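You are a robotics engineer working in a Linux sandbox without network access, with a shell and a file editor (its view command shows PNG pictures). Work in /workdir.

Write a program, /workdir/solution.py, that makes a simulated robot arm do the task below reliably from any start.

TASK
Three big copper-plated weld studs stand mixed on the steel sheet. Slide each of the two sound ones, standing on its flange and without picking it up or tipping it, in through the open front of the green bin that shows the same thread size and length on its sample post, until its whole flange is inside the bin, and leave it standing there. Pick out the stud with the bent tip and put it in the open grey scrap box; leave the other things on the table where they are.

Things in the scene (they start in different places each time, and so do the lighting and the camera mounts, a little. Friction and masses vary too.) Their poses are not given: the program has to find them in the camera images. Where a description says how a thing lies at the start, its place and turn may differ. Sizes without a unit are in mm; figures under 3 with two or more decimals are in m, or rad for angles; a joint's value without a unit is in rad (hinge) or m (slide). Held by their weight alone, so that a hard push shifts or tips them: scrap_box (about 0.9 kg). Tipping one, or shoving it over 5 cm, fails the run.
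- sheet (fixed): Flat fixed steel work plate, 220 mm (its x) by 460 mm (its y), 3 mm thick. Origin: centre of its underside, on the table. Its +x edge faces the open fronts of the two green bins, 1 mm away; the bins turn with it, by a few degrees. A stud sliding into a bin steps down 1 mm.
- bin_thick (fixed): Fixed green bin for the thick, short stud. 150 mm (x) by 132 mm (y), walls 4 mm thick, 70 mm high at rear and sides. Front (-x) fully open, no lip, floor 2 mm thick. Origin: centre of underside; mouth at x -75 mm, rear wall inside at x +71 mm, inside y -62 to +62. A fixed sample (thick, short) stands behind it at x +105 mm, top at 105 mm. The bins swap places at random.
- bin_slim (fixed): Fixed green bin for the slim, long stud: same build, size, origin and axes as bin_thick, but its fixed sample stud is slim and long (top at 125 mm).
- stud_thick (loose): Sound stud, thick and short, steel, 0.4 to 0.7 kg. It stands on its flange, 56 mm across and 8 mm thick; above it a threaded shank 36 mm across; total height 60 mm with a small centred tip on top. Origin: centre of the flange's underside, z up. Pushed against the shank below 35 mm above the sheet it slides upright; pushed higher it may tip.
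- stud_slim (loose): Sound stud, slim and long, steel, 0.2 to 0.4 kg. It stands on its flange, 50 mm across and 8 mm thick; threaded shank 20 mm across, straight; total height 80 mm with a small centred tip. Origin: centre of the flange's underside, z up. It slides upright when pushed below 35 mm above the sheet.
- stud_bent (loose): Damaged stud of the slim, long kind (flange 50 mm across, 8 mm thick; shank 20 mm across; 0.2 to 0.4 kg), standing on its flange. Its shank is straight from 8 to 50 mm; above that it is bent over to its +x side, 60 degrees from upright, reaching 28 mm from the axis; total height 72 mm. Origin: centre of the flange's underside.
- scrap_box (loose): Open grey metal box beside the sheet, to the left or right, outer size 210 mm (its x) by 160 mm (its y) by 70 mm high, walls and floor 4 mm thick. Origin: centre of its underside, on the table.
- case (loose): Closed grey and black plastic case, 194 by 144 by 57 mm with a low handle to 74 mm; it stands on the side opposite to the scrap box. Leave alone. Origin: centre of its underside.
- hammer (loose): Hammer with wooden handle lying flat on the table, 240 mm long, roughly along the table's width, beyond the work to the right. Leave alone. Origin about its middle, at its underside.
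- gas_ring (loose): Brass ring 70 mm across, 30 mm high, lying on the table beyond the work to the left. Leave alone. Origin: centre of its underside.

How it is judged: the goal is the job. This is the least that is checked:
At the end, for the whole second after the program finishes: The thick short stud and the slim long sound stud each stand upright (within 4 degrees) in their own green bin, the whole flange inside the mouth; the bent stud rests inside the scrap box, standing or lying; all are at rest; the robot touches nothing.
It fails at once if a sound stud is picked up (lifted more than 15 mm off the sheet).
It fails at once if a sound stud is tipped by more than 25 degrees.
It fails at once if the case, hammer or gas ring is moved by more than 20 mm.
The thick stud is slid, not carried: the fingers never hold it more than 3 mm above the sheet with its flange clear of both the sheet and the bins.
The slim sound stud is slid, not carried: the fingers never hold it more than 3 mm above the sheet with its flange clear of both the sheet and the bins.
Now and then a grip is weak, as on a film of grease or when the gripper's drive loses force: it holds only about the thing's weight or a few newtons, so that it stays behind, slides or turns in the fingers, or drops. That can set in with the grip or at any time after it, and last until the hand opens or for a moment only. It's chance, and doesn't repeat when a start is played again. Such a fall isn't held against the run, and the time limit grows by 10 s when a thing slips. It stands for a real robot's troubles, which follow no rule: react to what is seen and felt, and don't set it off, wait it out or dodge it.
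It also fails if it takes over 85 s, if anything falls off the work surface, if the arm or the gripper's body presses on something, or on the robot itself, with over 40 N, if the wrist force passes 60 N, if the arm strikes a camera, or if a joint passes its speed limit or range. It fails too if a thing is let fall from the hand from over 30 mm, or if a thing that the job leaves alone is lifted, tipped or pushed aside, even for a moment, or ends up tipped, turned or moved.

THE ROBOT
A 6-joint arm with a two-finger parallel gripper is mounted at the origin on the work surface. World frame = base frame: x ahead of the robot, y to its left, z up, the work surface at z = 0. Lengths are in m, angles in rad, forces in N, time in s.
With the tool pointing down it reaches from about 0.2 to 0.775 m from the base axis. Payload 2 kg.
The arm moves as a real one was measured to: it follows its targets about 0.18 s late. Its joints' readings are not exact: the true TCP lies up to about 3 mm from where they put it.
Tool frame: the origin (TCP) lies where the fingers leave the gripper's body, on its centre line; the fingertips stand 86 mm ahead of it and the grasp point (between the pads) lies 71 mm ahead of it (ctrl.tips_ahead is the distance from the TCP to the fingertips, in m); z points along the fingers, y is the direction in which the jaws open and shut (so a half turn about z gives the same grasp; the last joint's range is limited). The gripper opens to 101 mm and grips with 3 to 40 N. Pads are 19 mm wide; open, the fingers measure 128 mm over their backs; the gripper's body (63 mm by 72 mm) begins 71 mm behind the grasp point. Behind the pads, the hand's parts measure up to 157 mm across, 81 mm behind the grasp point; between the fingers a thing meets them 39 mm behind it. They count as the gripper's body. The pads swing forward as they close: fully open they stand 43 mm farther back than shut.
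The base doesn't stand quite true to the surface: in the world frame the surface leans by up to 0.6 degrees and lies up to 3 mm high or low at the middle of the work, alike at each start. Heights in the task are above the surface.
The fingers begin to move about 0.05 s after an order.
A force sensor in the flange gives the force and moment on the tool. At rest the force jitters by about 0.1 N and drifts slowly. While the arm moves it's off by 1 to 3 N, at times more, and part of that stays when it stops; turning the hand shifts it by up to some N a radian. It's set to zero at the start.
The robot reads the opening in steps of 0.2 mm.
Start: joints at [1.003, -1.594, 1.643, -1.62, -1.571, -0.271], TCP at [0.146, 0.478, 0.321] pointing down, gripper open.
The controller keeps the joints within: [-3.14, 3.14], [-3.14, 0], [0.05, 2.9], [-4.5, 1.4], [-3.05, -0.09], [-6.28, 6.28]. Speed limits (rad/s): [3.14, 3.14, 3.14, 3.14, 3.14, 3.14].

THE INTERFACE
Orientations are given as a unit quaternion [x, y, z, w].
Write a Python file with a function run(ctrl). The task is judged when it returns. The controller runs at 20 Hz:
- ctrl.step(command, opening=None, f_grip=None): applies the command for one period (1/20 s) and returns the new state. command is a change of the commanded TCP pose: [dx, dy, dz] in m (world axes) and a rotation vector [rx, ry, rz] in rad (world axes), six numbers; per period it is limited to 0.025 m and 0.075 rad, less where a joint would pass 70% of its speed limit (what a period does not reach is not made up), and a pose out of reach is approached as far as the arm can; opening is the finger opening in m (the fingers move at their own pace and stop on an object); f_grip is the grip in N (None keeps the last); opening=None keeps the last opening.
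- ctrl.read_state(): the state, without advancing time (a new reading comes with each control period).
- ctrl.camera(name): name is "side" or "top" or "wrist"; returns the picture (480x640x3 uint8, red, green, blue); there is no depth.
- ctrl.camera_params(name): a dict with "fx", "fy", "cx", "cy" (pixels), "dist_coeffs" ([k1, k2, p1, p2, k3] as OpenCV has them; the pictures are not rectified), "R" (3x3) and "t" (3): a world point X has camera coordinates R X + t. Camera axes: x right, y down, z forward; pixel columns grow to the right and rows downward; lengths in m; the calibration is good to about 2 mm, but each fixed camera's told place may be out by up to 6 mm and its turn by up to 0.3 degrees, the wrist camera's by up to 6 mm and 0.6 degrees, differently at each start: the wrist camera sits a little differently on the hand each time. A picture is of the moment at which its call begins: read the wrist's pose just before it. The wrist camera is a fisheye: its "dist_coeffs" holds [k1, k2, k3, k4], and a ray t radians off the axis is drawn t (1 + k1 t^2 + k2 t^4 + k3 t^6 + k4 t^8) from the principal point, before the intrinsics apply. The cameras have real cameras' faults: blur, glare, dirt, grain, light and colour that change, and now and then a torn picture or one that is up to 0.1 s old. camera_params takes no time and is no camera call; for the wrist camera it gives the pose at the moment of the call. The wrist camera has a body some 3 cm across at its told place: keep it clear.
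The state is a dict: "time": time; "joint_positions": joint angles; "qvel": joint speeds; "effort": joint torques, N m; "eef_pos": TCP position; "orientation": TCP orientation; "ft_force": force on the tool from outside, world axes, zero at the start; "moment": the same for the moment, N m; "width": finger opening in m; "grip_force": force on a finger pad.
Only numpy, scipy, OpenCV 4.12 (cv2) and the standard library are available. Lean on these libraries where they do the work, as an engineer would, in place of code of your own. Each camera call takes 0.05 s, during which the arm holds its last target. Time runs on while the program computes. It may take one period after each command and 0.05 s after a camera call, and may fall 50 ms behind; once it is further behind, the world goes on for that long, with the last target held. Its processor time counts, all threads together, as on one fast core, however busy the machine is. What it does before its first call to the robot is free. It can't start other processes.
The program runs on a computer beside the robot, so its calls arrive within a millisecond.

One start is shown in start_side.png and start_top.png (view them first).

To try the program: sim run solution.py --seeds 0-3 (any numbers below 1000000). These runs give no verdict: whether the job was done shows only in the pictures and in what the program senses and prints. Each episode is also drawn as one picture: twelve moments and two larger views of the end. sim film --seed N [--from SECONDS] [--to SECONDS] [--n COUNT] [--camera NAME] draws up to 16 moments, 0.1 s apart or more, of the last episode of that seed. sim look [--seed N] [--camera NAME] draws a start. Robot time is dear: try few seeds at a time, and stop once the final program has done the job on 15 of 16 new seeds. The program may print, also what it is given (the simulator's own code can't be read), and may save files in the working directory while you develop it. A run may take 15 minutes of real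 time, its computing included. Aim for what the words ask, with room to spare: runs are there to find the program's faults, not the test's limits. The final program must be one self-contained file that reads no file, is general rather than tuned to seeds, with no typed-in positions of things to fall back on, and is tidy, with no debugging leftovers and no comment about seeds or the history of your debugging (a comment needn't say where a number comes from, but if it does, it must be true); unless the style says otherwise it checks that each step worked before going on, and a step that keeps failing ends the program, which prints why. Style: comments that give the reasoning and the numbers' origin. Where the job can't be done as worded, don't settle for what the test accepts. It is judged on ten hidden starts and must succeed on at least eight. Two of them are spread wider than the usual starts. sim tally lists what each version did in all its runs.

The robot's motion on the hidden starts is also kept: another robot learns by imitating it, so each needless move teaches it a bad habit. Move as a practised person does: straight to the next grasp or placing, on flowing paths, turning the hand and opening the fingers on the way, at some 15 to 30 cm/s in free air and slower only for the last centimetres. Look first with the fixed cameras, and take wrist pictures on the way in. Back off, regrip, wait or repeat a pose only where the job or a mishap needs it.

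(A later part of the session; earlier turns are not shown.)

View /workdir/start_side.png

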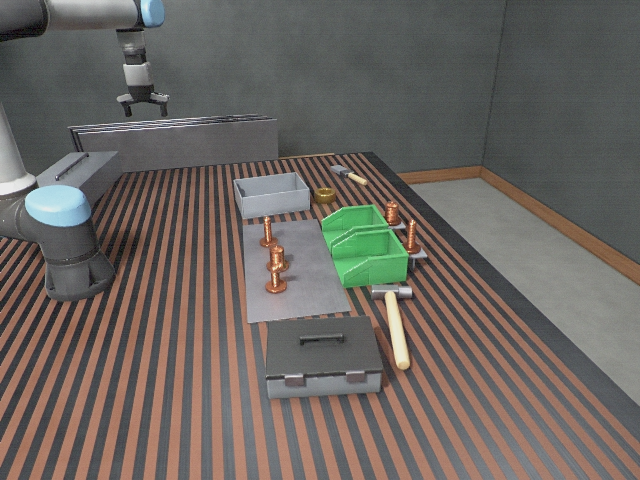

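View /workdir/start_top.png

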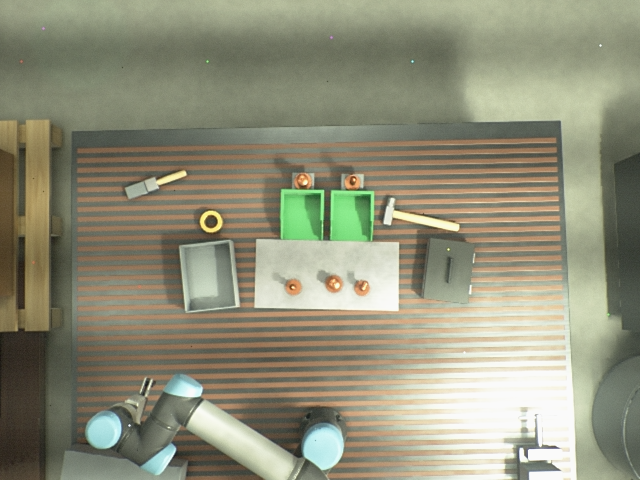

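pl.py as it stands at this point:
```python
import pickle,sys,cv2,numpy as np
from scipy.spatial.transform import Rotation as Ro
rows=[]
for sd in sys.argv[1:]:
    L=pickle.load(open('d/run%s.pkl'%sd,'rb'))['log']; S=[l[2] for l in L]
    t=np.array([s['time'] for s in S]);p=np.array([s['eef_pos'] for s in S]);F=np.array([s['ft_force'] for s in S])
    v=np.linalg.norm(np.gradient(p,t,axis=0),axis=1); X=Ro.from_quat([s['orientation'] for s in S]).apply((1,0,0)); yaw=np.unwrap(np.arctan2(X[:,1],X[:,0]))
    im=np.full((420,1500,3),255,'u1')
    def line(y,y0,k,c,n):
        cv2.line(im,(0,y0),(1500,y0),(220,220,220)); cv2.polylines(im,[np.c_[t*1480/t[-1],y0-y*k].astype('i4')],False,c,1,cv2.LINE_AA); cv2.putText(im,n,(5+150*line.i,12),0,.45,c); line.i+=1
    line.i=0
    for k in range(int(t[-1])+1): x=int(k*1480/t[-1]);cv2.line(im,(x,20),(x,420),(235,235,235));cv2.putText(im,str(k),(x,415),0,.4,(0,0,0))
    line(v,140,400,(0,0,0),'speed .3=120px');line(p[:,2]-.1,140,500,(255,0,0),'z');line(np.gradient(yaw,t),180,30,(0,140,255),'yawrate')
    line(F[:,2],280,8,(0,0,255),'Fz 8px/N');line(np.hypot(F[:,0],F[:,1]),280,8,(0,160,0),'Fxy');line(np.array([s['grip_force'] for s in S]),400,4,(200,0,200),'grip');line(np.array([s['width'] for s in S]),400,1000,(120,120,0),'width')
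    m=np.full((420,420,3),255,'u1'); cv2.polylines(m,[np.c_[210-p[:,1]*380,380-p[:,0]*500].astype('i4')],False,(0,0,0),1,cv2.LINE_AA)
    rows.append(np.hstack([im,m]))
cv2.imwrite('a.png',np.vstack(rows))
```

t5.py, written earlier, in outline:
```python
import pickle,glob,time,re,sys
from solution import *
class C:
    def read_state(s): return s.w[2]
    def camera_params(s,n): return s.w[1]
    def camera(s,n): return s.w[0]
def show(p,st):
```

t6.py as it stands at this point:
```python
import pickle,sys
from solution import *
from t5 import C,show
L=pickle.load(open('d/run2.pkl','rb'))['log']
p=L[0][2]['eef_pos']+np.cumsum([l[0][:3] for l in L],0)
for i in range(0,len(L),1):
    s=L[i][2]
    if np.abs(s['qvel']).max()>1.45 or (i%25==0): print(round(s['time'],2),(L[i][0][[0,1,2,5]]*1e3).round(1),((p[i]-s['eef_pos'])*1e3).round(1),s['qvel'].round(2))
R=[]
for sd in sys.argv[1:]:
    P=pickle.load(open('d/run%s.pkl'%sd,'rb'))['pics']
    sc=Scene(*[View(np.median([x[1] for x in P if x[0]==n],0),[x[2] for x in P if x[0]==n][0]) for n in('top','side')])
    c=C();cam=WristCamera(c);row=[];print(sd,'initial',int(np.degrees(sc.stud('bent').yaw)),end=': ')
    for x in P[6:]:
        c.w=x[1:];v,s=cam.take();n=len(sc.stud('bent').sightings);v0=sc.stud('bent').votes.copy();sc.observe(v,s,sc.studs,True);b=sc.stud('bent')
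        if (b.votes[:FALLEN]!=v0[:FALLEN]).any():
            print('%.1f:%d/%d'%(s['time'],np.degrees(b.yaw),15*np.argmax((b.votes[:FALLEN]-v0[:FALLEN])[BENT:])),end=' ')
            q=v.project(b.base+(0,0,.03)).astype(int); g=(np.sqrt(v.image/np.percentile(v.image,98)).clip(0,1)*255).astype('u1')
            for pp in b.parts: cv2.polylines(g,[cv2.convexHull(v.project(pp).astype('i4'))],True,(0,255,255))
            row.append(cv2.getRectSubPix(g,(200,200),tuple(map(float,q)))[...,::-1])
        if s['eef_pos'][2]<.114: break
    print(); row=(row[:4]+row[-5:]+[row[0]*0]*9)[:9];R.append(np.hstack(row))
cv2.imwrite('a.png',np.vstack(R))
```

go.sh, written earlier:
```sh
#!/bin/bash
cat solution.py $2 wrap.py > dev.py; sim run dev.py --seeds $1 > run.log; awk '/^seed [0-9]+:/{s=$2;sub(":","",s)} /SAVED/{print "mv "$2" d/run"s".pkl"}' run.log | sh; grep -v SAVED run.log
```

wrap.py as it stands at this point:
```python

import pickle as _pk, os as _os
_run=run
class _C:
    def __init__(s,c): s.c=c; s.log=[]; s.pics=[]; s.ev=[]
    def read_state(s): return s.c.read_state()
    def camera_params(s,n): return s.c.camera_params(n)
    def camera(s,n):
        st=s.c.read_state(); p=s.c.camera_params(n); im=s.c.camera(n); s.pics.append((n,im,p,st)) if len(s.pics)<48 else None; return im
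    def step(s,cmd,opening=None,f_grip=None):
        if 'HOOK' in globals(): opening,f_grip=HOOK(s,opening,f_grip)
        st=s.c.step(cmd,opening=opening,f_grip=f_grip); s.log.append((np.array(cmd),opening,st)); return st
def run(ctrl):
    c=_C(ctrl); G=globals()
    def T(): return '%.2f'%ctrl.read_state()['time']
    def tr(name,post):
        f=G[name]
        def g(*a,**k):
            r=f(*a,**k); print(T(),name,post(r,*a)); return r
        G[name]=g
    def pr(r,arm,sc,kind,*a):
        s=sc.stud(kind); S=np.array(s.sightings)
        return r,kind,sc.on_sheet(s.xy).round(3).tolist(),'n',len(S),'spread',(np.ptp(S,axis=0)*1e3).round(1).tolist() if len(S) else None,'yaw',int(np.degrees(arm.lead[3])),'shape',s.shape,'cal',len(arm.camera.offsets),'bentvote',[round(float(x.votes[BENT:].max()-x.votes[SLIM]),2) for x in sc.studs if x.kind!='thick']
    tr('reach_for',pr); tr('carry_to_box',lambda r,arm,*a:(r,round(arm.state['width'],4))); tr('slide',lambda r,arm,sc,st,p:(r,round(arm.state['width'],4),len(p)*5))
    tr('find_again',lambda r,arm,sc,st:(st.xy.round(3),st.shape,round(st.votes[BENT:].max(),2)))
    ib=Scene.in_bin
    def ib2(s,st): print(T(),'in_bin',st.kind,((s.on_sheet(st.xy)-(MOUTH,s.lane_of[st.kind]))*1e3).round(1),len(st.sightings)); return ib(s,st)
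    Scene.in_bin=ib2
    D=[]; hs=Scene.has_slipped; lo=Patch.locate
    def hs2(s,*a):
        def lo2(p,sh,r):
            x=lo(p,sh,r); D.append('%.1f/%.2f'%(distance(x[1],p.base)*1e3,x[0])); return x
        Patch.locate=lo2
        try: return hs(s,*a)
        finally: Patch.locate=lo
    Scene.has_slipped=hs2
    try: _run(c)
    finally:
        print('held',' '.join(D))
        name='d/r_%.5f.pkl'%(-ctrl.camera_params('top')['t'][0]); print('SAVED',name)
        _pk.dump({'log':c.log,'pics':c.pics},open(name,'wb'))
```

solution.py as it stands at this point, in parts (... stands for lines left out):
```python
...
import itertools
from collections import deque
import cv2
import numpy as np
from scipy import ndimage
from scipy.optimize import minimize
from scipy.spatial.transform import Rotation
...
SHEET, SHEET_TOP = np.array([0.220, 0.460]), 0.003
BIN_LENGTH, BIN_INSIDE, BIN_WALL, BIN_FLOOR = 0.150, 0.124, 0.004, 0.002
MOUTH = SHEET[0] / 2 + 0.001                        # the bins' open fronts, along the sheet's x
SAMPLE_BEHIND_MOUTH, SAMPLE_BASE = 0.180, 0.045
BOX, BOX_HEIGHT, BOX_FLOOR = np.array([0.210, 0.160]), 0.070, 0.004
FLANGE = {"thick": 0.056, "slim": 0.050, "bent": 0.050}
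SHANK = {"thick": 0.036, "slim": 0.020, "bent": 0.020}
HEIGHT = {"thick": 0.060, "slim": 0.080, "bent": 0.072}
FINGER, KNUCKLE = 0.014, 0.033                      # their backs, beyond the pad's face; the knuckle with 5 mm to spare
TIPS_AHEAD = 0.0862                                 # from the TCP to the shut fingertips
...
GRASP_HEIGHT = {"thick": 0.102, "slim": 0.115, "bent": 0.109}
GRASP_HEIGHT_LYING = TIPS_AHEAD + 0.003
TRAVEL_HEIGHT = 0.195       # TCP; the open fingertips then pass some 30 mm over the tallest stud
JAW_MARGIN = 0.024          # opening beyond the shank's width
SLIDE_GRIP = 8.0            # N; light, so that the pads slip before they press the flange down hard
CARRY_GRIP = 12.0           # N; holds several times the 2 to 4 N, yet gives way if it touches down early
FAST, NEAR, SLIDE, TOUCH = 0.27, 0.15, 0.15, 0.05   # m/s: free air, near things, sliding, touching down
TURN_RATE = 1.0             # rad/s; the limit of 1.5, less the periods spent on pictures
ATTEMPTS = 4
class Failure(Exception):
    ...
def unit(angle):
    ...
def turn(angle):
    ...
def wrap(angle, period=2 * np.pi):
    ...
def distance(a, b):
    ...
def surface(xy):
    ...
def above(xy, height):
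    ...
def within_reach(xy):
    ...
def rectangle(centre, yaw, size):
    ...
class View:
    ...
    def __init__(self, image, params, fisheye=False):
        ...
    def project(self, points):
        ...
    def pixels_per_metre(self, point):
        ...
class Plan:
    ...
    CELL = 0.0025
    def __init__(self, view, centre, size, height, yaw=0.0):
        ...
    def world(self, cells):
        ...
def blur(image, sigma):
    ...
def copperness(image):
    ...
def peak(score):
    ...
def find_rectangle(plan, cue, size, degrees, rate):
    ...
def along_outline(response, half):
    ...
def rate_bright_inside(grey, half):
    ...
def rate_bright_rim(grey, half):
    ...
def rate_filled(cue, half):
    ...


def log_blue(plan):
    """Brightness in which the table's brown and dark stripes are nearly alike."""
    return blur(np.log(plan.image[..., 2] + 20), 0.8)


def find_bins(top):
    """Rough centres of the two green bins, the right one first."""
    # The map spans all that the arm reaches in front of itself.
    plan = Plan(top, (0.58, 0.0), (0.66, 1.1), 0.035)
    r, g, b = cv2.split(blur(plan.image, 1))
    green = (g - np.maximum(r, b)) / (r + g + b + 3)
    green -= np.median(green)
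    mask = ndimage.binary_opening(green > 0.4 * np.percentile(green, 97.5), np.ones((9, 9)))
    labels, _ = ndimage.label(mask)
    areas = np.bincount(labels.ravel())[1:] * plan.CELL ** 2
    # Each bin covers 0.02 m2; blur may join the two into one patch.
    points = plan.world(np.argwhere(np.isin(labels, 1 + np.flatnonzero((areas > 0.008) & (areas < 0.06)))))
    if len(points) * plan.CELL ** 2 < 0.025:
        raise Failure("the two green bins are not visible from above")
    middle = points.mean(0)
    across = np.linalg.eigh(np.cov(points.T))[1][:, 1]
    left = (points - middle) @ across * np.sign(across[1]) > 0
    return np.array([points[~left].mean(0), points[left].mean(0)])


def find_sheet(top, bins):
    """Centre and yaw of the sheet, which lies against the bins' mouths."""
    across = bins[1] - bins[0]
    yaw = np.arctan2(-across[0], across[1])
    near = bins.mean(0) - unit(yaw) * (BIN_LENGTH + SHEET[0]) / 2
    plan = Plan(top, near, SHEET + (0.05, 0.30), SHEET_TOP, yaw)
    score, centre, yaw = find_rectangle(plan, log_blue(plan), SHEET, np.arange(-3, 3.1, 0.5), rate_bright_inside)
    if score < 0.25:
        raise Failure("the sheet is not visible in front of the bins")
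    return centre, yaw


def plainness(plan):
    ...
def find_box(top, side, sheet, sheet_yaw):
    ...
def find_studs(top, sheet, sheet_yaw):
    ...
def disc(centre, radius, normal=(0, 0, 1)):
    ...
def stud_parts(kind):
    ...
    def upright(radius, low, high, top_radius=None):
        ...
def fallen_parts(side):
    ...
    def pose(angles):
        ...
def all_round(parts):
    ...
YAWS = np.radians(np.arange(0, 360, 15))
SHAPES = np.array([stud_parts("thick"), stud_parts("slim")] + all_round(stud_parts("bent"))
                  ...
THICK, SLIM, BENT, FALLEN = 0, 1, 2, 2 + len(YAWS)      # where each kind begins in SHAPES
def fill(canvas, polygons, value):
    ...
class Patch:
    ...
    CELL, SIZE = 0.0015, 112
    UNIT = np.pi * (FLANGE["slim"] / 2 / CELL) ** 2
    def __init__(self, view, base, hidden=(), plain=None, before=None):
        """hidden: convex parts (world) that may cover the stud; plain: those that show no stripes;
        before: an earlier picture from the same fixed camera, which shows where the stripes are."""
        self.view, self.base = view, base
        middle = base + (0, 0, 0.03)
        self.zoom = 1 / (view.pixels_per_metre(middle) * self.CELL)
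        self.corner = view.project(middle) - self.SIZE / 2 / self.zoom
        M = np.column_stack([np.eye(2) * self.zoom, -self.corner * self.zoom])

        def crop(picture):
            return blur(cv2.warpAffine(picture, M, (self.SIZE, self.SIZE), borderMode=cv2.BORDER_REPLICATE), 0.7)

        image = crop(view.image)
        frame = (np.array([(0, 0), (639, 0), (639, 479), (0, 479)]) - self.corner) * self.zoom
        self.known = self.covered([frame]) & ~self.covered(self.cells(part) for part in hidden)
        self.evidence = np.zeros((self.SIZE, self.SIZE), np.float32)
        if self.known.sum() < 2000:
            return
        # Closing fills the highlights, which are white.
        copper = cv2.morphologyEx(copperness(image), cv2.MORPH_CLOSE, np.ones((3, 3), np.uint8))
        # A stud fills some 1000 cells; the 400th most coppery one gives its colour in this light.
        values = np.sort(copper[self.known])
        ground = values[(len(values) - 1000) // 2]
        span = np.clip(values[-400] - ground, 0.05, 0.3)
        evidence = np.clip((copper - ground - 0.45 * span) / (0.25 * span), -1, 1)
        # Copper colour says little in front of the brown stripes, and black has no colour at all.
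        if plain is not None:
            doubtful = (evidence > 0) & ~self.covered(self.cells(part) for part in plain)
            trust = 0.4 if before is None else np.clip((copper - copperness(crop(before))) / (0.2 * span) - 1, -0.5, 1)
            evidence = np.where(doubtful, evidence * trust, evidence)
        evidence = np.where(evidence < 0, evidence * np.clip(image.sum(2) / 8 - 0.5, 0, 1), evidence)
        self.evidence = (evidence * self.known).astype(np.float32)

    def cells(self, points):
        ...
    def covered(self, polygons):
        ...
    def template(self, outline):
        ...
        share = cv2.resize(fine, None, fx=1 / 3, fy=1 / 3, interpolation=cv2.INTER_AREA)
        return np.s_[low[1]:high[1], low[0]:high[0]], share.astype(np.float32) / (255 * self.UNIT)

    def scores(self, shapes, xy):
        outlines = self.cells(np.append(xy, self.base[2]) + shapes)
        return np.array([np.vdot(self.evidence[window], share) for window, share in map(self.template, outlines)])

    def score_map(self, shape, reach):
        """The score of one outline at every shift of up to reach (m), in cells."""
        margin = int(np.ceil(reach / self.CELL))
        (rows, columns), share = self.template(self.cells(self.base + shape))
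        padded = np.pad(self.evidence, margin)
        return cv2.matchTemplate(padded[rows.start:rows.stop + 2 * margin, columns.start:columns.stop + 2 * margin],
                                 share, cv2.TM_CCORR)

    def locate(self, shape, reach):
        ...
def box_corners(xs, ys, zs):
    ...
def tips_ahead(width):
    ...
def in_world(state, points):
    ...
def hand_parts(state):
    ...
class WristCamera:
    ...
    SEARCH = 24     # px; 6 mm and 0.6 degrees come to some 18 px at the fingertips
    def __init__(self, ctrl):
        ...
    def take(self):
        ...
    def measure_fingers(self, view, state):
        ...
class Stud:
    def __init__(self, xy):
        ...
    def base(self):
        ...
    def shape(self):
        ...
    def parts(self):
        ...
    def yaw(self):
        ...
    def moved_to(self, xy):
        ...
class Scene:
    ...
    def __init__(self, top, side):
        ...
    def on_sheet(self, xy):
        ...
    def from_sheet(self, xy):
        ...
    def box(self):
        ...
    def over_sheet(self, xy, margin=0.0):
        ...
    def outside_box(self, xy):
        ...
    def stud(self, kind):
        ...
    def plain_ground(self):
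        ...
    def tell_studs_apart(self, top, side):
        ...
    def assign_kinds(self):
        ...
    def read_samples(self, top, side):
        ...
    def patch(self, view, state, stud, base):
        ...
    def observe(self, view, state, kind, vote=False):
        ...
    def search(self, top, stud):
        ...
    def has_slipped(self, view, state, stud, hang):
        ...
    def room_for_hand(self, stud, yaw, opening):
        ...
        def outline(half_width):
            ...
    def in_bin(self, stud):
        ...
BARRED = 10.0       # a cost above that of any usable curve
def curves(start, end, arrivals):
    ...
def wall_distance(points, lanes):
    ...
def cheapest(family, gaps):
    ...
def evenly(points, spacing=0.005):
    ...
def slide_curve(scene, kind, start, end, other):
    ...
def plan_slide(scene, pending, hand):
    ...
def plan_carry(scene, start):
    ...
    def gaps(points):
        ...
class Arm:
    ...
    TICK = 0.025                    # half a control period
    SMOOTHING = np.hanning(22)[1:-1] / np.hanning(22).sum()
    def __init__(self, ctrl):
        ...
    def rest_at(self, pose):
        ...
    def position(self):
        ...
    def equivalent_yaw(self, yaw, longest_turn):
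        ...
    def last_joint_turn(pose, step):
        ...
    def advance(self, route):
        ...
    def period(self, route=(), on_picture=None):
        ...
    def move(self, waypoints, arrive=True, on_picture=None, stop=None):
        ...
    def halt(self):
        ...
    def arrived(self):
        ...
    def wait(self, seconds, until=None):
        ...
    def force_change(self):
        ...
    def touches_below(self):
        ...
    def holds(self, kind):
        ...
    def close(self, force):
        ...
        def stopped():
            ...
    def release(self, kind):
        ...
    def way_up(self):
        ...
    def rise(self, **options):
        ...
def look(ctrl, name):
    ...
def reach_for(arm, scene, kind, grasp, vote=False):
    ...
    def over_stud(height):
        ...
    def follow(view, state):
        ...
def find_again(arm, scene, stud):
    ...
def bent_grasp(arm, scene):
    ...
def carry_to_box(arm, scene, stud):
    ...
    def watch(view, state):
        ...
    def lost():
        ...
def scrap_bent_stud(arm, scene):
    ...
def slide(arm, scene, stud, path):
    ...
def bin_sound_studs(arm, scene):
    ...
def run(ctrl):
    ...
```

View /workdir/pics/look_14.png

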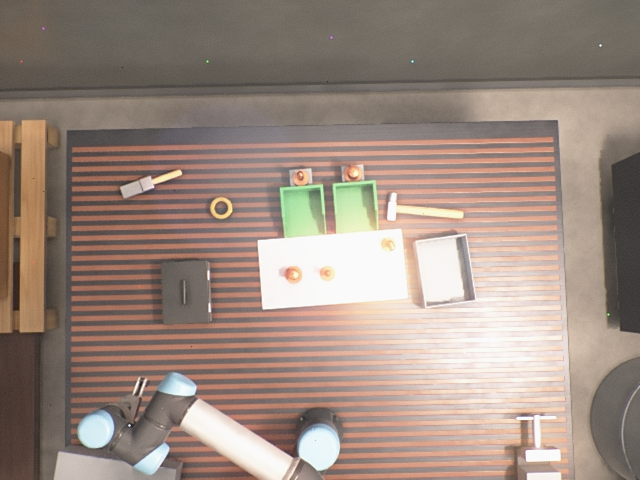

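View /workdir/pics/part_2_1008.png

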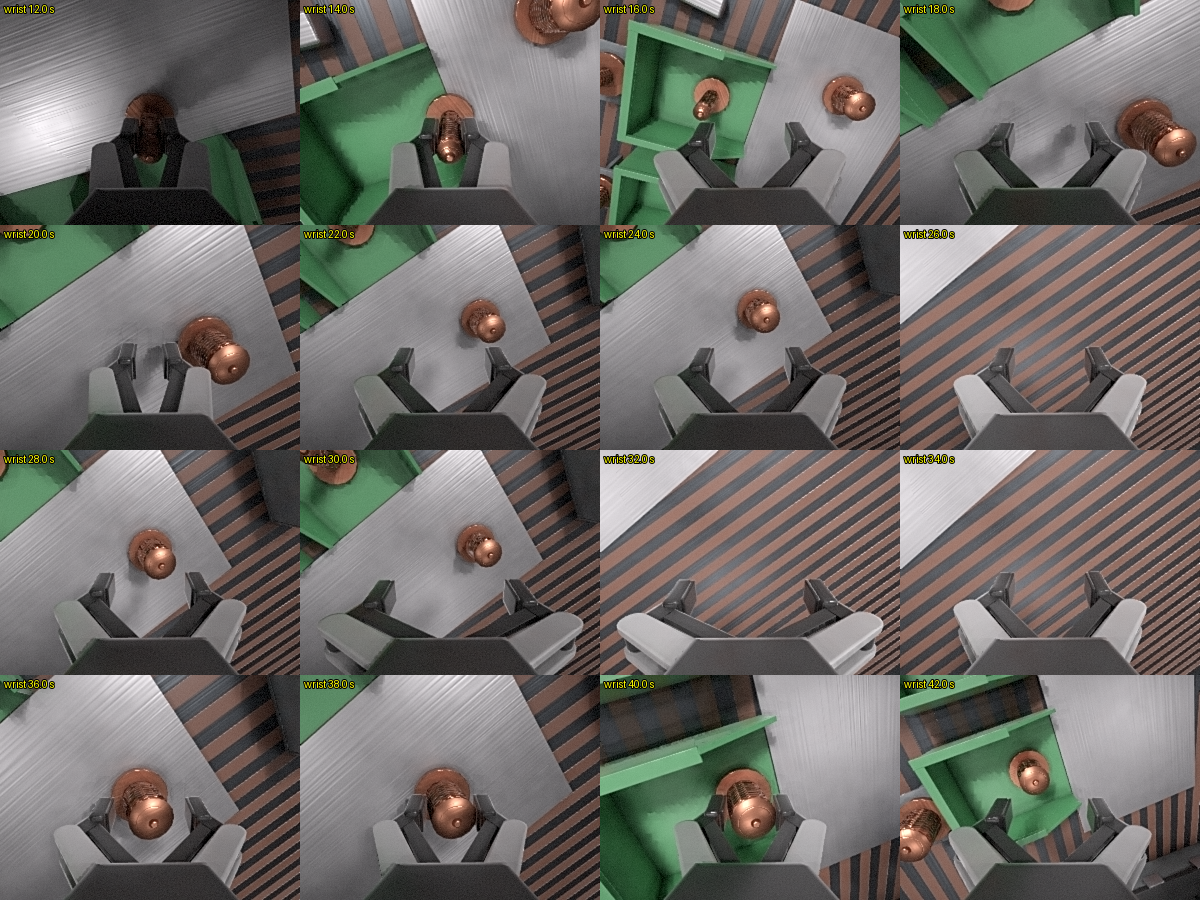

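```bash
cd /workdir; python3 - <<'E'
w=open('wrap.py').read()
w=w.replace("s.pics.append((n,im,p,st)) if len(s.pics)<48 else None","s.pics.append((n,im,p,st)) if len(s.pics)<64 else None")
open('wrap.py','w').write(w)
E
./go.sh 1001; ./go.sh 1008;  ./go.sh 1004; ./go.sh 1006; python3 pl.py 1004 1006 1008
```

View /workdir/a.png

```text
seed 1001: ran (1.6 s)
  peaks (forces smoothed over 0.04 s; joint_speed as a share of its limit): {'wrist_N': 0.03, 'joint_speed': 0.0}
  printed:
    stopped: the two green bins are not visible from above
    held 
1 run
seed 1008: ran (42.83 s, 0.18 s of it while the program computed)
  peaks (forces smoothed over 0.04 s; joint_speed as a share of its limit): {'wrist_N': 33.39, 'joint_speed': 0.44}
  printed:
    4.32 reach_for (True, 'bent', [-0.036, 0.085], 'n', 5, 'spread', [3.9, 1.5], 'yaw', 104, 'shape', 9, 'cal', 22, 'bentvote', [1.88, -0.8])
    7.92 carry_to_box (np.True_, 0.0218)
    11.47 reach_for (True, 'slim', [0.064, 0.083], 'n', 5, 'spread', [1.7, 0.3], 'yaw', 166, 'shape', 1, 'cal', 24, 'bentvote', [1.88, -0.8])
    14.67 slide (None, 0.0194, 260)
    15.22 in_bin slim [66.6  2.2] 2
    19.62 reach_for (True, 'thick', [0.003, -0.137], 'n', 5, 'spread', [0.4, 1.2], 'yaw', 346, 'shape', 0, 'cal', 24, 'bentvote', [1.88, -0.8])
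    looking for the thick stud
    26.42 find_again (array([ 0.479, -0.21 ]), 0, np.float64(2.59))
    26.42 in_bin thick [-116.9 -240.6] 0
    28.32 reach_for (False, 'thick', [-0.005, -0.148], 'n', 5, 'spread', [4.3, 1.3], 'yaw', 346, 'shape', 0, 'cal', 24, 'bentvote', [1.88, -0.8])
    looking for the thick stud
    33.47 find_again (array([ 0.476, -0.214]), 0, np.float64(2.59))
    33.47 in_bin thick [-119.7 -244.7] 0
    36.82 reach_for (True, 'thick', [-0.009, -0.152], 'n', 5, 'spread', [2.8, 4.3], 'yaw', 346, 'shape', 0, 'cal', 24, 'bentvote', [1.88, -0.8])
    40.27 slide (None, 0.0403, 345)
    40.82 in_bin thick [49.1  5.2] 2
    done: the bent stud is in the scrap box and both sound studs stand in their bins
    held 3.9/0.58 2.6/0.56 5.4/0.57 5.4/0.56 5.1/0.55 4.8/0.53 5.0/0.53 4.4/0.53 2.9/0.37
seed 1008 drawn, picture: /workdir/pics/film_72_1008.png
1 run
seed 1004: ran (21.24 s, 0.09 s of it while the program computed)
  peaks (forces smoothed over 0.04 s; joint_speed as a share of its limit): {'wrist_N': 8.15, 'joint_speed': 0.35}
  printed:
    4.09 reach_for (True, 'bent', [0.031, 0.034], 'n', 5, 'spread', [0.1, 0.3], 'yaw', -45, 'shape', 11, 'cal', 21, 'bentvote', [-0.33, 0.49])
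    7.44 carry_to_box (True, 0.0196)
    10.34 reach_for (True, 'thick', [-0.009, -0.057], 'n', 5, 'spread', [0.4, 0.2], 'yaw', -36, 'shape', 0, 'cal', 24, 'bentvote', [-0.33, 0.49])
    13.14 slide (None, 0.0355, 260)
    13.74 in_bin thick [63.  -0.6] 2
    15.94 reach_for (True, 'slim', [-0.05, 0.063], 'n', 5, 'spread', [0.8, 0.1], 'yaw', -130, 'shape', 1, 'cal', 24, 'bentvote', [-0.33, 0.49])
    18.84 slide (None, 0.0194, 280)
    19.34 in_bin slim [65.8 -0.1] 1
    done: the bent stud is in the scrap box and both sound studs stand in their bins
    held 0.6/0.76 0.7/0.75 0.8/0.74 0.5/0.77 0.4/0.73 1.1/0.58 1.0/0.73
seed 1004 drawn, picture: /workdir/pics/film_73_1004.png
1 run
seed 1006: ran (22.55 s, 0.15 s of it while the program computed)
  peaks (forces smoothed over 0.04 s; joint_speed as a share of its limit): {'wrist_N': 8.0, 'joint_speed': 0.38}
  printed:
    5.45 reach_for (True, 'bent', [0.013, 0.106], 'n', 5, 'spread', [0.6, 1.5], 'yaw', 105, 'shape', 21, 'cal', 25, 'bentvote', [-0.23, 0.7])
    9.45 carry_to_box (True, 0.0194)
    12.35 reach_for (True, 'thick', [0.019, -0.093], 'n', 5, 'spread', [0.4, 1.1], 'yaw', 89, 'shape', 0, 'cal', 25, 'bentvote', [-0.23, 0.7])
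    14.45 slide (None, 0.0355, 165)
    15.00 in_bin thick [65.6 -2.1] 2
    17.15 reach_for (True, 'slim', [-0.058, -0.061], 'n', 5, 'spread', [1.6, 1.3], 'yaw', 127, 'shape', 1, 'cal', 25, 'bentvote', [-0.23, 0.7])
    20.10 slide (None, 0.0194, 285)
    20.60 in_bin slim [63.1 -0.7] 1
    done: the bent stud is in the scrap box and both sound studs stand in their bins
    held 2.1/0.68 2.0/0.67 2.0/0.68 2.1/0.68
seed 1006 drawn, picture: /workdir/pics/film_74_1006.png
1 run
```

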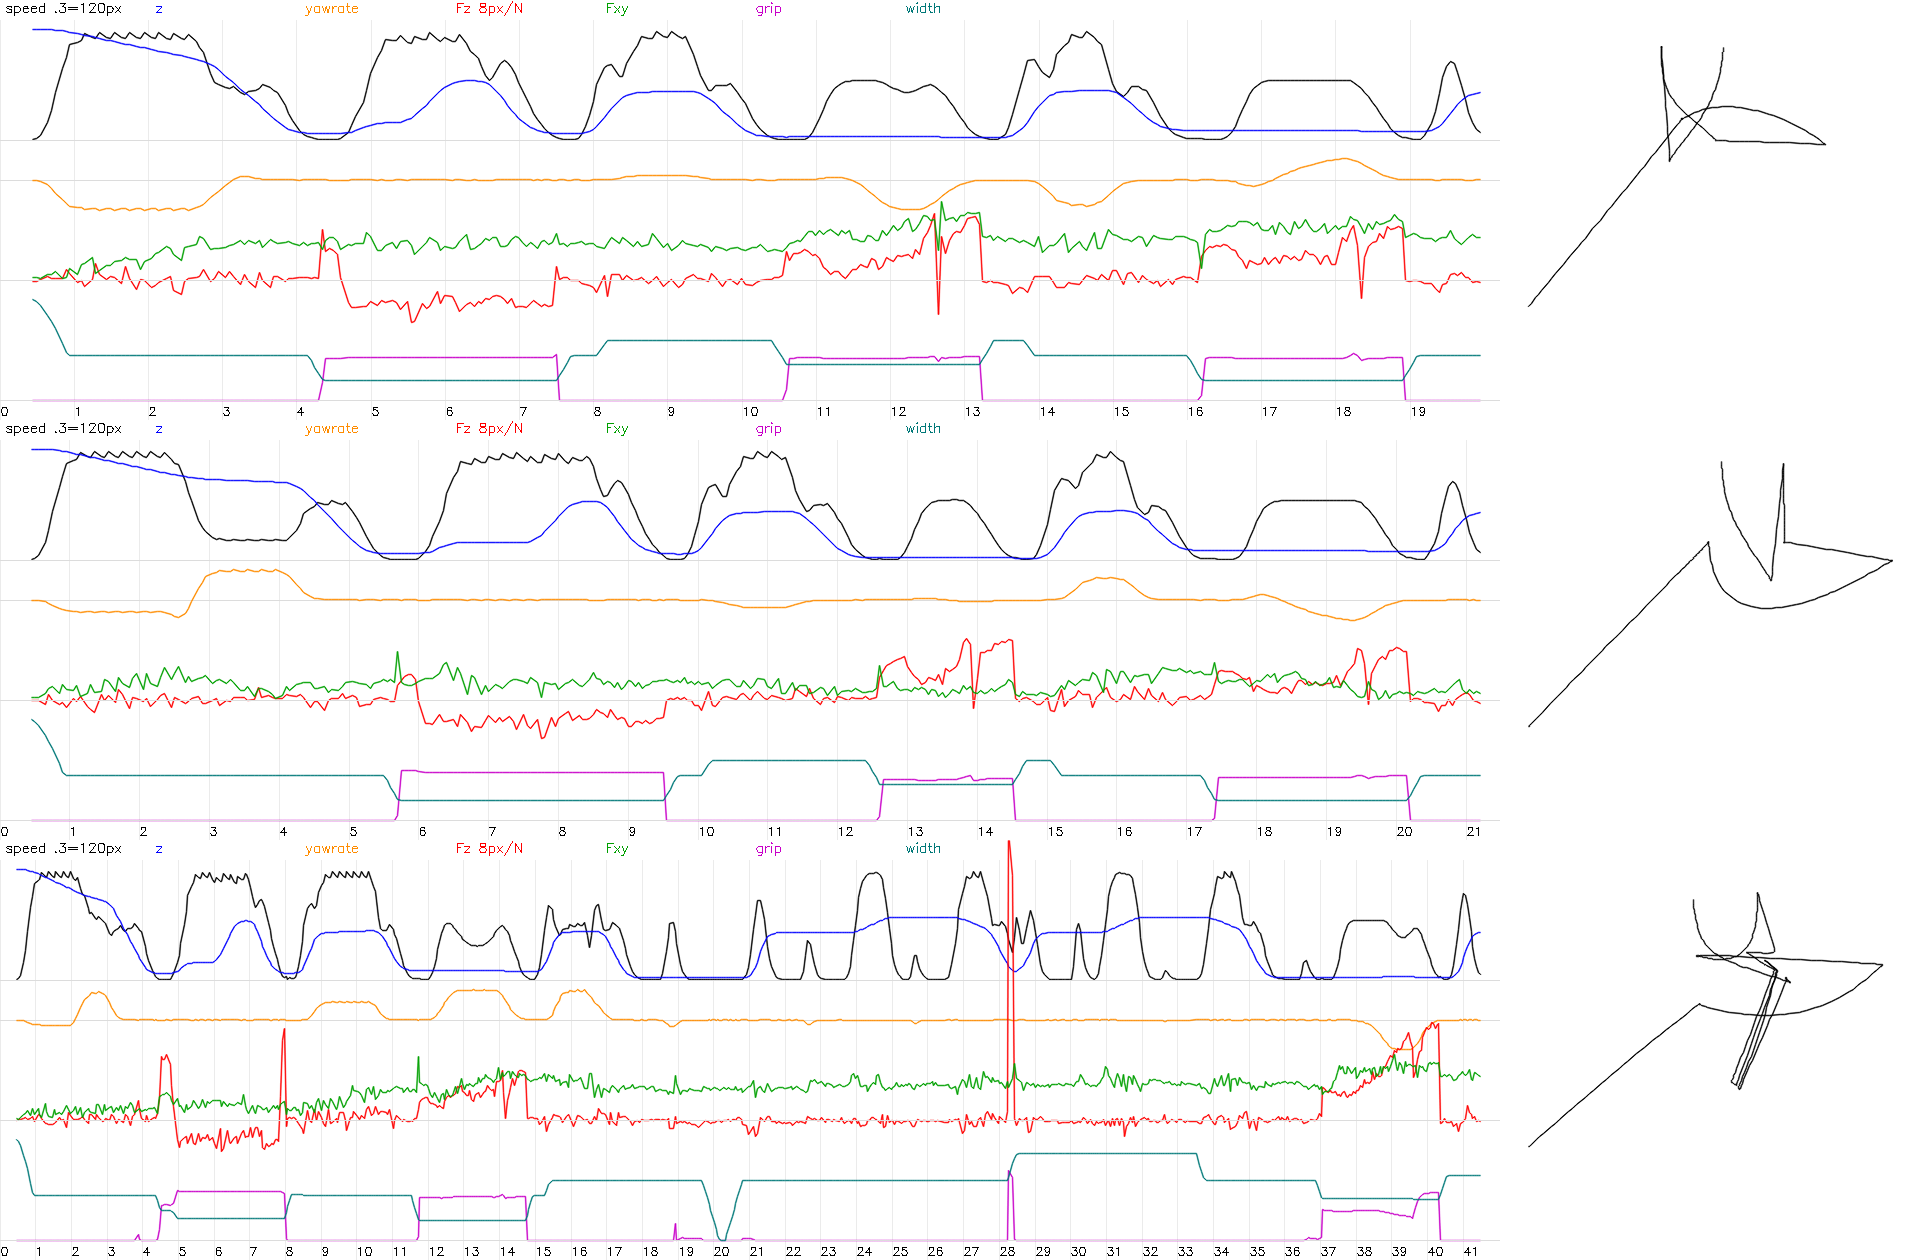

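```bash
cd /workdir; cat > t6.py <<'E'
import pickle,sys
from solution import *
from t5 import C
L=pickle.load(open('d/run1008.pkl','rb'))['log']; print('q6 min',min(l[2]['joint_positions'][5] for l in L))
s=L[100][2]; x=Rotation.from_quat(s['orientation']).apply((1,0,0)); print('q1-q6-yaw',s['joint_positions'][0]-s['joint_positions'][5]-np.arctan2(x[1],x[0]))
R=[]
for sd in sys.argv[1:]:
    P=pickle.load(open('d/run%s.pkl'%sd,'rb'))['pics']
    top,side=[View(np.median([x[1] for x in P[:6] if x[0]==n],0),[x[2] for x in P if x[0]==n][0]) for n in('top','side')]
    sc=Scene(top,side); b=sc.stud('bent')
    row=[cv2.resize(cv2.getRectSubPix(v.image,(n,n),tuple(map(float,v.project(b.base+(0,0,.03))))),(200,200),interpolation=cv2.INTER_CUBIC).clip(0,255).astype('u1')[...,::-1] for v,n in((top,28),(side,56))]
    c=C();cam=WristCamera(c);print(sd,'initial',int(np.degrees(b.yaw)),end=': ');w=[]
    for x in P[6:]:
        c.w=x[1:];v,s=cam.take();v0=sc.stud('bent').votes.copy();sc.observe(v,s,'bent',True);b=sc.stud('bent')
        if (b.votes[:FALLEN]!=v0[:FALLEN]).any():
            print('%.1f:%d/%d'%(s['time'],np.degrees(b.yaw),15*np.argmax((b.votes[:FALLEN]-v0[:FALLEN])[BENT:])),end=' ')
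            q=v.project(b.base+(0,0,.03)); g=(np.sqrt(v.image/np.percentile(v.image,98)).clip(0,1)*255).astype('u1')
            for pp in b.parts: cv2.polylines(g,[cv2.convexHull(v.project(pp).astype('i4'))],True,(0,255,255))
            w.append(cv2.getRectSubPix(g,(200,200),tuple(map(float,q)))[...,::-1])
        if s['eef_pos'][2]<.116: break
    print(); row=(row+w[:4]+w[-3:]+[row[0]*0]*9)[:9];R.append(np.hstack(row))
cv2.imwrite('a.png',np.vstack(R))
P=pickle.load(open('d/run1001.pkl','rb'))['pics']; top=View(np.median([x[1] for x in P[:3]],0),P[0][2])
im=Plan(top,(.58,0),(.66,1.1),.035).image; r,g,b=cv2.split(blur(im,1)); G=lambda x:cv2.cvtColor((x-np.median(x))*1500+80,cv2.COLOR_GRAY2BGR)
cv2.imwrite('b.png',np.hstack([im[...,::-1],G((g-np.maximum(r,b))/(r+g+b+3)),G((g-(r+b)/2)/(r+g+b+3)),G(copperness(im))]).clip(0,255).astype('u1'))
E
python3 t6.py 1008 1006 1004 10 2 1
```

View /workdir/a.png

View /workdir/b.png

```text
q6 min -6.2832
q1-q6-yaw 1.6918511258623425e-08
1008 initial 52: 1.4:52/15 1.6:48/30 1.8:84/105 2.0:104/105 2.2:104/105 2.4:104/105 2.8:104/105 3.0:104/75 3.2:104/60 3.4:104/90 3.6:104/60 3.8:104/60 4.0:104/75 4.2:104/75 4.7:104/60 
1006 initial 21: 2.1:0/330 2.4:-75/285 2.5:-75/285 2.8:-75/285 3.0:-75/285 3.1:-74/285 3.4:-74/285 3.5:-74/285 3.8:-74/285 4.0:-74/285 4.2:-74/285 4.3:-74/285 4.5:-74/285 4.8:-74/285 5.0:-74/285 5.2:-74/285 5.3:-74/285 
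1004 initial 132: 2.5:127/135 2.7:134/135 2.9:135/135 3.1:135/135 3.3:135/135 3.5:135/135 3.7:135/135 3.9:135/135 
10 initial -143: 2.0:-91/15 2.2:-109/255 2.4:-105/255 2.6:-104/255 2.8:-105/255 3.0:-104/255 3.2:-104/255 3.4:-104/255 3.6:-104/255 3.8:-104/255 4.0:-104/255 4.2:-104/255 
2 initial 126: 1.2:125/135 2.2:125/120 2.4:125/105 2.6:125/90 2.8:125/105 3.0:125/120 3.2:125/120 3.4:125/135 3.6:125/135 3.8:125/120 
1 initial 150: 3.9:148/150 4.1:148/150 4.3:149/150 4.5:149/150 4.7:149/150 4.9:150/150 5.1:150/150 5.3:150/150 5.5:150/150 5.7:150/150 5.9:150/150 6.1:150/150 6.3:150/150 6.5:150/150 6.7:150/150 6.9:150/150 7.1:150/150 7.3:150/150
```

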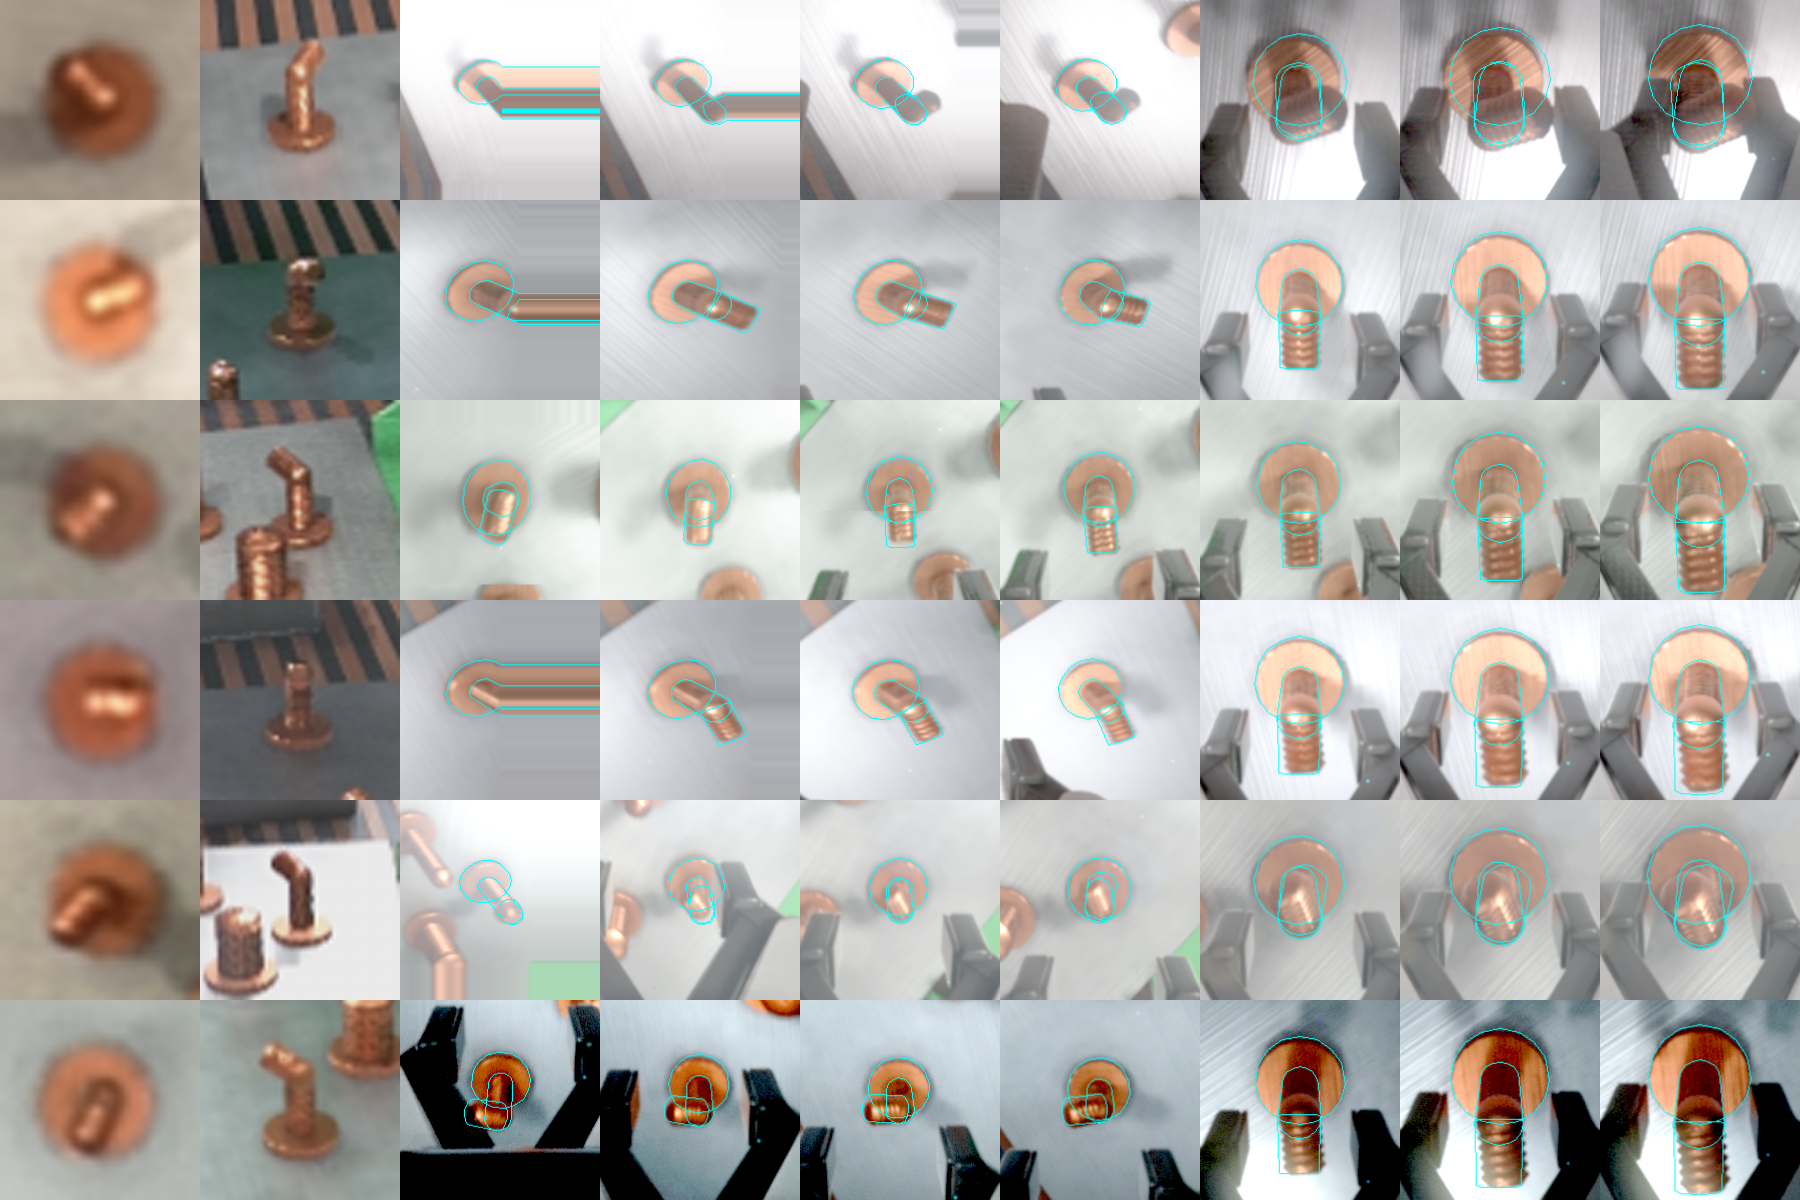

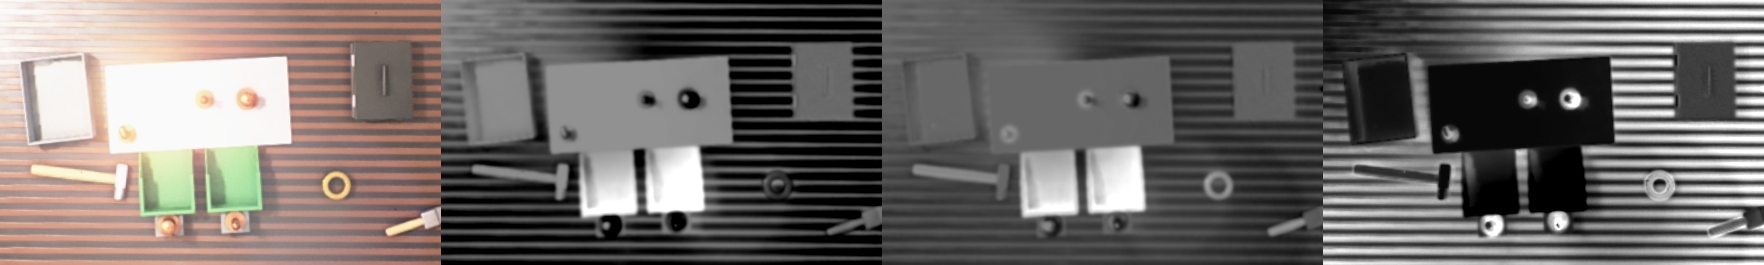

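```bash
cd /workdir; cp solution.py v1.py; python3 - <<'E'
s=open('solution.py').read()
def rep(a,b,n=1):
    global s
    assert s.count(a)==n,a
    s=s.replace(a,b)
def cut(a,b,new):
    global s
    i=s.index(a); j=s.index(b,i); s=s[:i]+new+s[j:]
cut("def find_bins","def find_sheet",'''def find_bins(top):
    """Centres of the two green bins, the right one first."""
    # The map spans all that the arm reaches in front of itself.
    plan = Plan(top, (0.58, 0.0), (0.66, 1.1), 0.035)
    r, g, b = cv2.split(blur(plan.image, 1))
    green = (g - 0.5 * (r + b)) / (r + g + b + 3)
    # The bins cover a twentieth of the map. Their green is capped, so that shade or glare on one
    # part of a bin does not pull its outline to the other.
    grey, full = np.percentile(green, (70, 97.5))
    green = np.clip((green - grey) / (0.6 * (full - grey)), 0, 1).astype(np.float32)
    cells = plan.world(np.moveaxis(np.indices(green.shape), 0, -1))
    size = np.array([BIN_LENGTH, BIN_INSIDE + 2 * BIN_WALL])
    centres = []
    for _ in range(2):
        score, centre, yaw = find_rectangle(plan, green, size, range(-16, 17, 4), rate_filled)
        if score < 0.5:
            raise Failure("the two green bins are not visible from above")
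        green[np.all(np.abs((cells - centre) @ turn(yaw)) < size / 2 + 0.003, axis=-1)] = 0
        centres.append(centre)
    return np.array(sorted(centres, key=lambda centre: centre[1]))


''')
rep("np.arange(-3, 3.1, 0.5), rate_bright_inside","np.arange(-5, 5.1, 0.5), rate_bright_inside")
rep('''        evidence = np.clip((copper - ground - 0.45 * span) / (0.25 * span), -1, 1)
''','''        # Against the light the shank is dark and dull, so the darker a cell, the less colour it needs.
        self.brightness = image.sum(2)
        span = span * np.clip(1.5 * self.brightness / (np.median(self.brightness[self.known]) + 1), 0.3, 1)
        evidence = np.clip((copper - ground - 0.45 * span) / (0.25 * span), -1, 1)
''')
rep("np.clip(image.sum(2) / 8 - 0.5, 0, 1)","np.clip(self.brightness / 8 - 0.5, 0, 1)")
rep('''        self.evidence = np.zeros((self.SIZE, self.SIZE), np.float32)
''','''        self.brightness = image.sum(2)
        self.evidence = np.zeros((self.SIZE, self.SIZE), np.float32)
''')
rep('''less colour it needs.
        self.brightness = image.sum(2)
''','''less colour it needs.
''')
rep('''    def score_map(self''','''    def shading(self, shapes, xy):
        """For each outline, how much more uneven than the flat flange the picture is under its top part."""
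        base = np.append(xy, self.base[2])
        face = self.covered([self.cells(base + disc((0, 0, 0.008), 0.020))])
        level = np.log(self.brightness + 30)
        uneven = np.abs(level - np.median(level[face])) + 2 * np.abs(level - blur(level, 2))
        uneven = (uneven / uneven[face].mean() - 1) * face
        return np.array([np.vdot(uneven[window], share) for window, share in map(self.template, self.cells(base + shapes[:, 2:]))])

    def score_map(self''')
open('solution.py','w').write(s)
E
cat > t10.py <<'E'
import pickle,glob,re,importlib,numpy as np
import solution as N, v1 as O
from t5 import C
for f in sorted(glob.glob('d/s1[1-9].pkl')+glob.glob('d/run*.pkl'),key=lambda f:int(re.findall(r'\d+',f)[0])):
    try: d=pickle.load(open(f,'rb'))
    except Exception: continue
    if 'pics' in d: P=d['pics']; fx={n:(np.median([x[1] for x in P[:6] if x[0]==n],0),[x[2] for x in P if x[0]==n][0]) for n in('top','side')}; W=[x[1:] for x in P[6:] if x[0]=='wrist']
    else: fx={n:(np.median(d[n][0][:3],0),d[n][1]) for n in('top','side')}; W=d['w']
    out=[]
    for M in (O,N):
        top=M.View(*fx['top'])
        try: sc=M.Scene(top,M.View(*fx['side']))
        except M.Failure as e: out.append('FAIL'); continue
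        y0=np.degrees(sc.stud('bent').yaw); b0=sc.stud('bent'); m0=[round(float(x.votes[2:].max()-x.votes[1]),2) for x in sc.studs if x.kind!='thick']; c=C();cam=M.WristCamera(c)
        for c.w in W:
            v,s=cam.take(); sc.observe(v,s,'bent',True)
            if s['eef_pos'][2]<.116: break
        b=sc.stud('bent'); m=[round(float(x.votes[2:].max()-x.votes[1]),2) for x in (b,sc.stud('slim'))]
        out.append('%s%4d>%4d m%s xy%s ln%s %.1f'%(' ' if b is b0 else '!',y0,np.degrees(b.yaw),m,(b.xy*1e3).round(1),np.round([1e3*sc.lane_of[k] for k in('thick','slim')]),np.degrees(sc.yaw)))
    sh=[N.Patch(top,N.above(x.mapped,.003)).shading(N.SHAPES[:N.FALLEN],x.mapped) for x in (b,sc.stud('slim'))]
    print(f[2:-4].ljust(8),' | '.join(out),'| top %4d %.2f  slim %.2f'%(N.wrap(N.YAWS[sh[0][2:].argmax()])*57.3,sh[0][2:].max()-sh[0][1],sh[1][2:].max()-sh[1][1]),'box',sc.box.round(2))
E
python3 t10.py
```

```text
run0        69>-150 m[0.97, -0.48] xy[448.2 -81.2] ln[-73.  89.] -5.0 |    47>-150 m[1.0, -0.49] xy[448.2 -81.3] ln[-75.  86.] -4.4 | top -135 0.11  slim -0.00 box [0.46 0.3 ]
run1       150> 150 m[2.1, -1.07] xy[ 491.1 -152.3] ln[-94.  79.] 4.3 |   150> 150 m[2.23, -1.26] xy[ 491.3 -152.5] ln[-93.  80.] 4.0 | top  165 0.08  slim -0.05 box [ 0.5  -0.46]
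run2       126> 125 m[1.74, -0.25] xy[470.4 143.7] ln[-78.  86.] -3.8 |   139> 129 m[1.76, -0.24] xy[470.4 143.6] ln[-79.  86.] -3.9 | top  135 0.05  slim -0.01 box [ 0.43 -0.27]
run3       -41> -45 m[1.08, -0.09] xy[458.8 193.2] ln[-91.  80.] 0.9 |   -42> -45 m[1.13, -0.09] xy[458.5 193.1] ln[-91.  80.] 0.9 | top  -60 0.09  slim 0.01 box [0.43 0.4 ]
run4      -175>-149 m[0.85, -0.19] xy[467.6 147. ] ln[-79.  81.] -3.9 |  -175>-149 m[0.91, -0.2] xy[467.6 147. ] ln[-79.  81.] -4.2 | top -135 0.17  slim -0.08 box [0.42 0.49]
run8        34>  45 m[2.48, -0.02] xy[ 414.3 -175.9] ln[ 81. -82.] 2.3 |    34>  44 m[2.48, -0.07] xy[ 414.5 -175.7] ln[ 80. -82.] 2.3 | top   45 0.09  slim 0.02 box [0.43 0.32]
run9       -91> -90 m[0.6, -0.01] xy[467.8 -20.9] ln[ 90. -84.] 2.1 |   -91> -90 m[0.64, -0.01] xy[467.8 -20.9] ln[ 90. -86.] 2.3 | top  -90 0.16  slim -0.02 box [ 0.46 -0.43]
run10     -143>-104 m[0.57, -0.18] xy[533.1  40. ] ln[-74.  71.] -3.2 |  -144>-104 m[0.59, -0.18] xy[533.1  40. ] ln[-75.  71.] -3.2 | top  -90 0.16  slim -0.02 box [0.47 0.28]
s11         -5>  -5 m[0.22, -0.34] xy[ 508.4 -286.5] ln[ 91. -80.] -4.3 |    -5>  -5 m[0.23, -0.35] xy[ 508.8 -286.1] ln[ 91. -81.] -4.2 | top   45 0.17  slim -0.02 box [ 0.5  -0.48]
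s13        179> 164 m[0.73, -0.22] xy[489.5 -20.3] ln[-72.  94.] -2.5 |   177> 164 m[0.76, -0.25] xy[489.5 -20.4] ln[-72.  93.] -2.1 | top -180 0.12  slim 0.06 box [0.44 0.47]
s15        -98> -91 m[0.36, -0.12] xy[441.4  99.8] ln[ 78. -67.] -4.3 |   -97> -90 m[0.5, -0.1] xy[441.6 101. ] ln[ 78. -70.] -3.9 | top -105 0.07  slim 0.01 box [ 0.42 -0.26]
s17         75> 124 m[1.0, -0.1] xy[543.5  52.4] ln[ 78. -93.] -1.1 |    77> 124 m[0.98, -0.1] xy[543.6  52.4] ln[ 80. -91.] -1.4 | top  120 0.09  slim -0.00 box [0.47 0.38]
s19        142> 135 m[0.76, -0.0] xy[509.7  89.2] ln[ 86. -72.] -3.6 |   142> 136 m[0.77, -0.0] xy[509.7  89.4] ln[ 88. -72.] -3.6 | top  135 0.05  slim 0.05 box [0.43 0.38]
run1001  FAIL |  -148>-148 m[0.25, 0.0] xy[ 586.  -234.7] ln[-88.  80.] 3.1 | top -135 0.03  slim 0.02 box [0.45 0.39]
run1004    132> 135 m[0.49, -0.33] xy[520.4  75.6] ln[ 90. -73.] -1.2 |   134> 135 m[0.51, -0.39] xy[520.4  75.6] ln[ 91. -74.] -1.1 | top  135 0.05  slim -0.01 box [ 0.47 -0.31]
run1006     21> -74 m[0.7, -0.23] xy[516.    3.1] ln[-85.  76.] -2.0 |    29> -74 m[0.8, -0.25] xy[516.    3.1] ln[-85.  79.] -2.3 | top  -60 0.06  slim -0.01 box [ 0.48 -0.48]
run1008     52> 104 m[2.04, -0.9] xy[427.9  26.2] ln[ 89. -84.] 4.5 |    52> 100 m[2.02, -0.9] xy[427.7  26.6] ln[ 90. -84.] 4.6 | top   60 0.05  slim 0.04 box [ 0.51 -0.45]
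```

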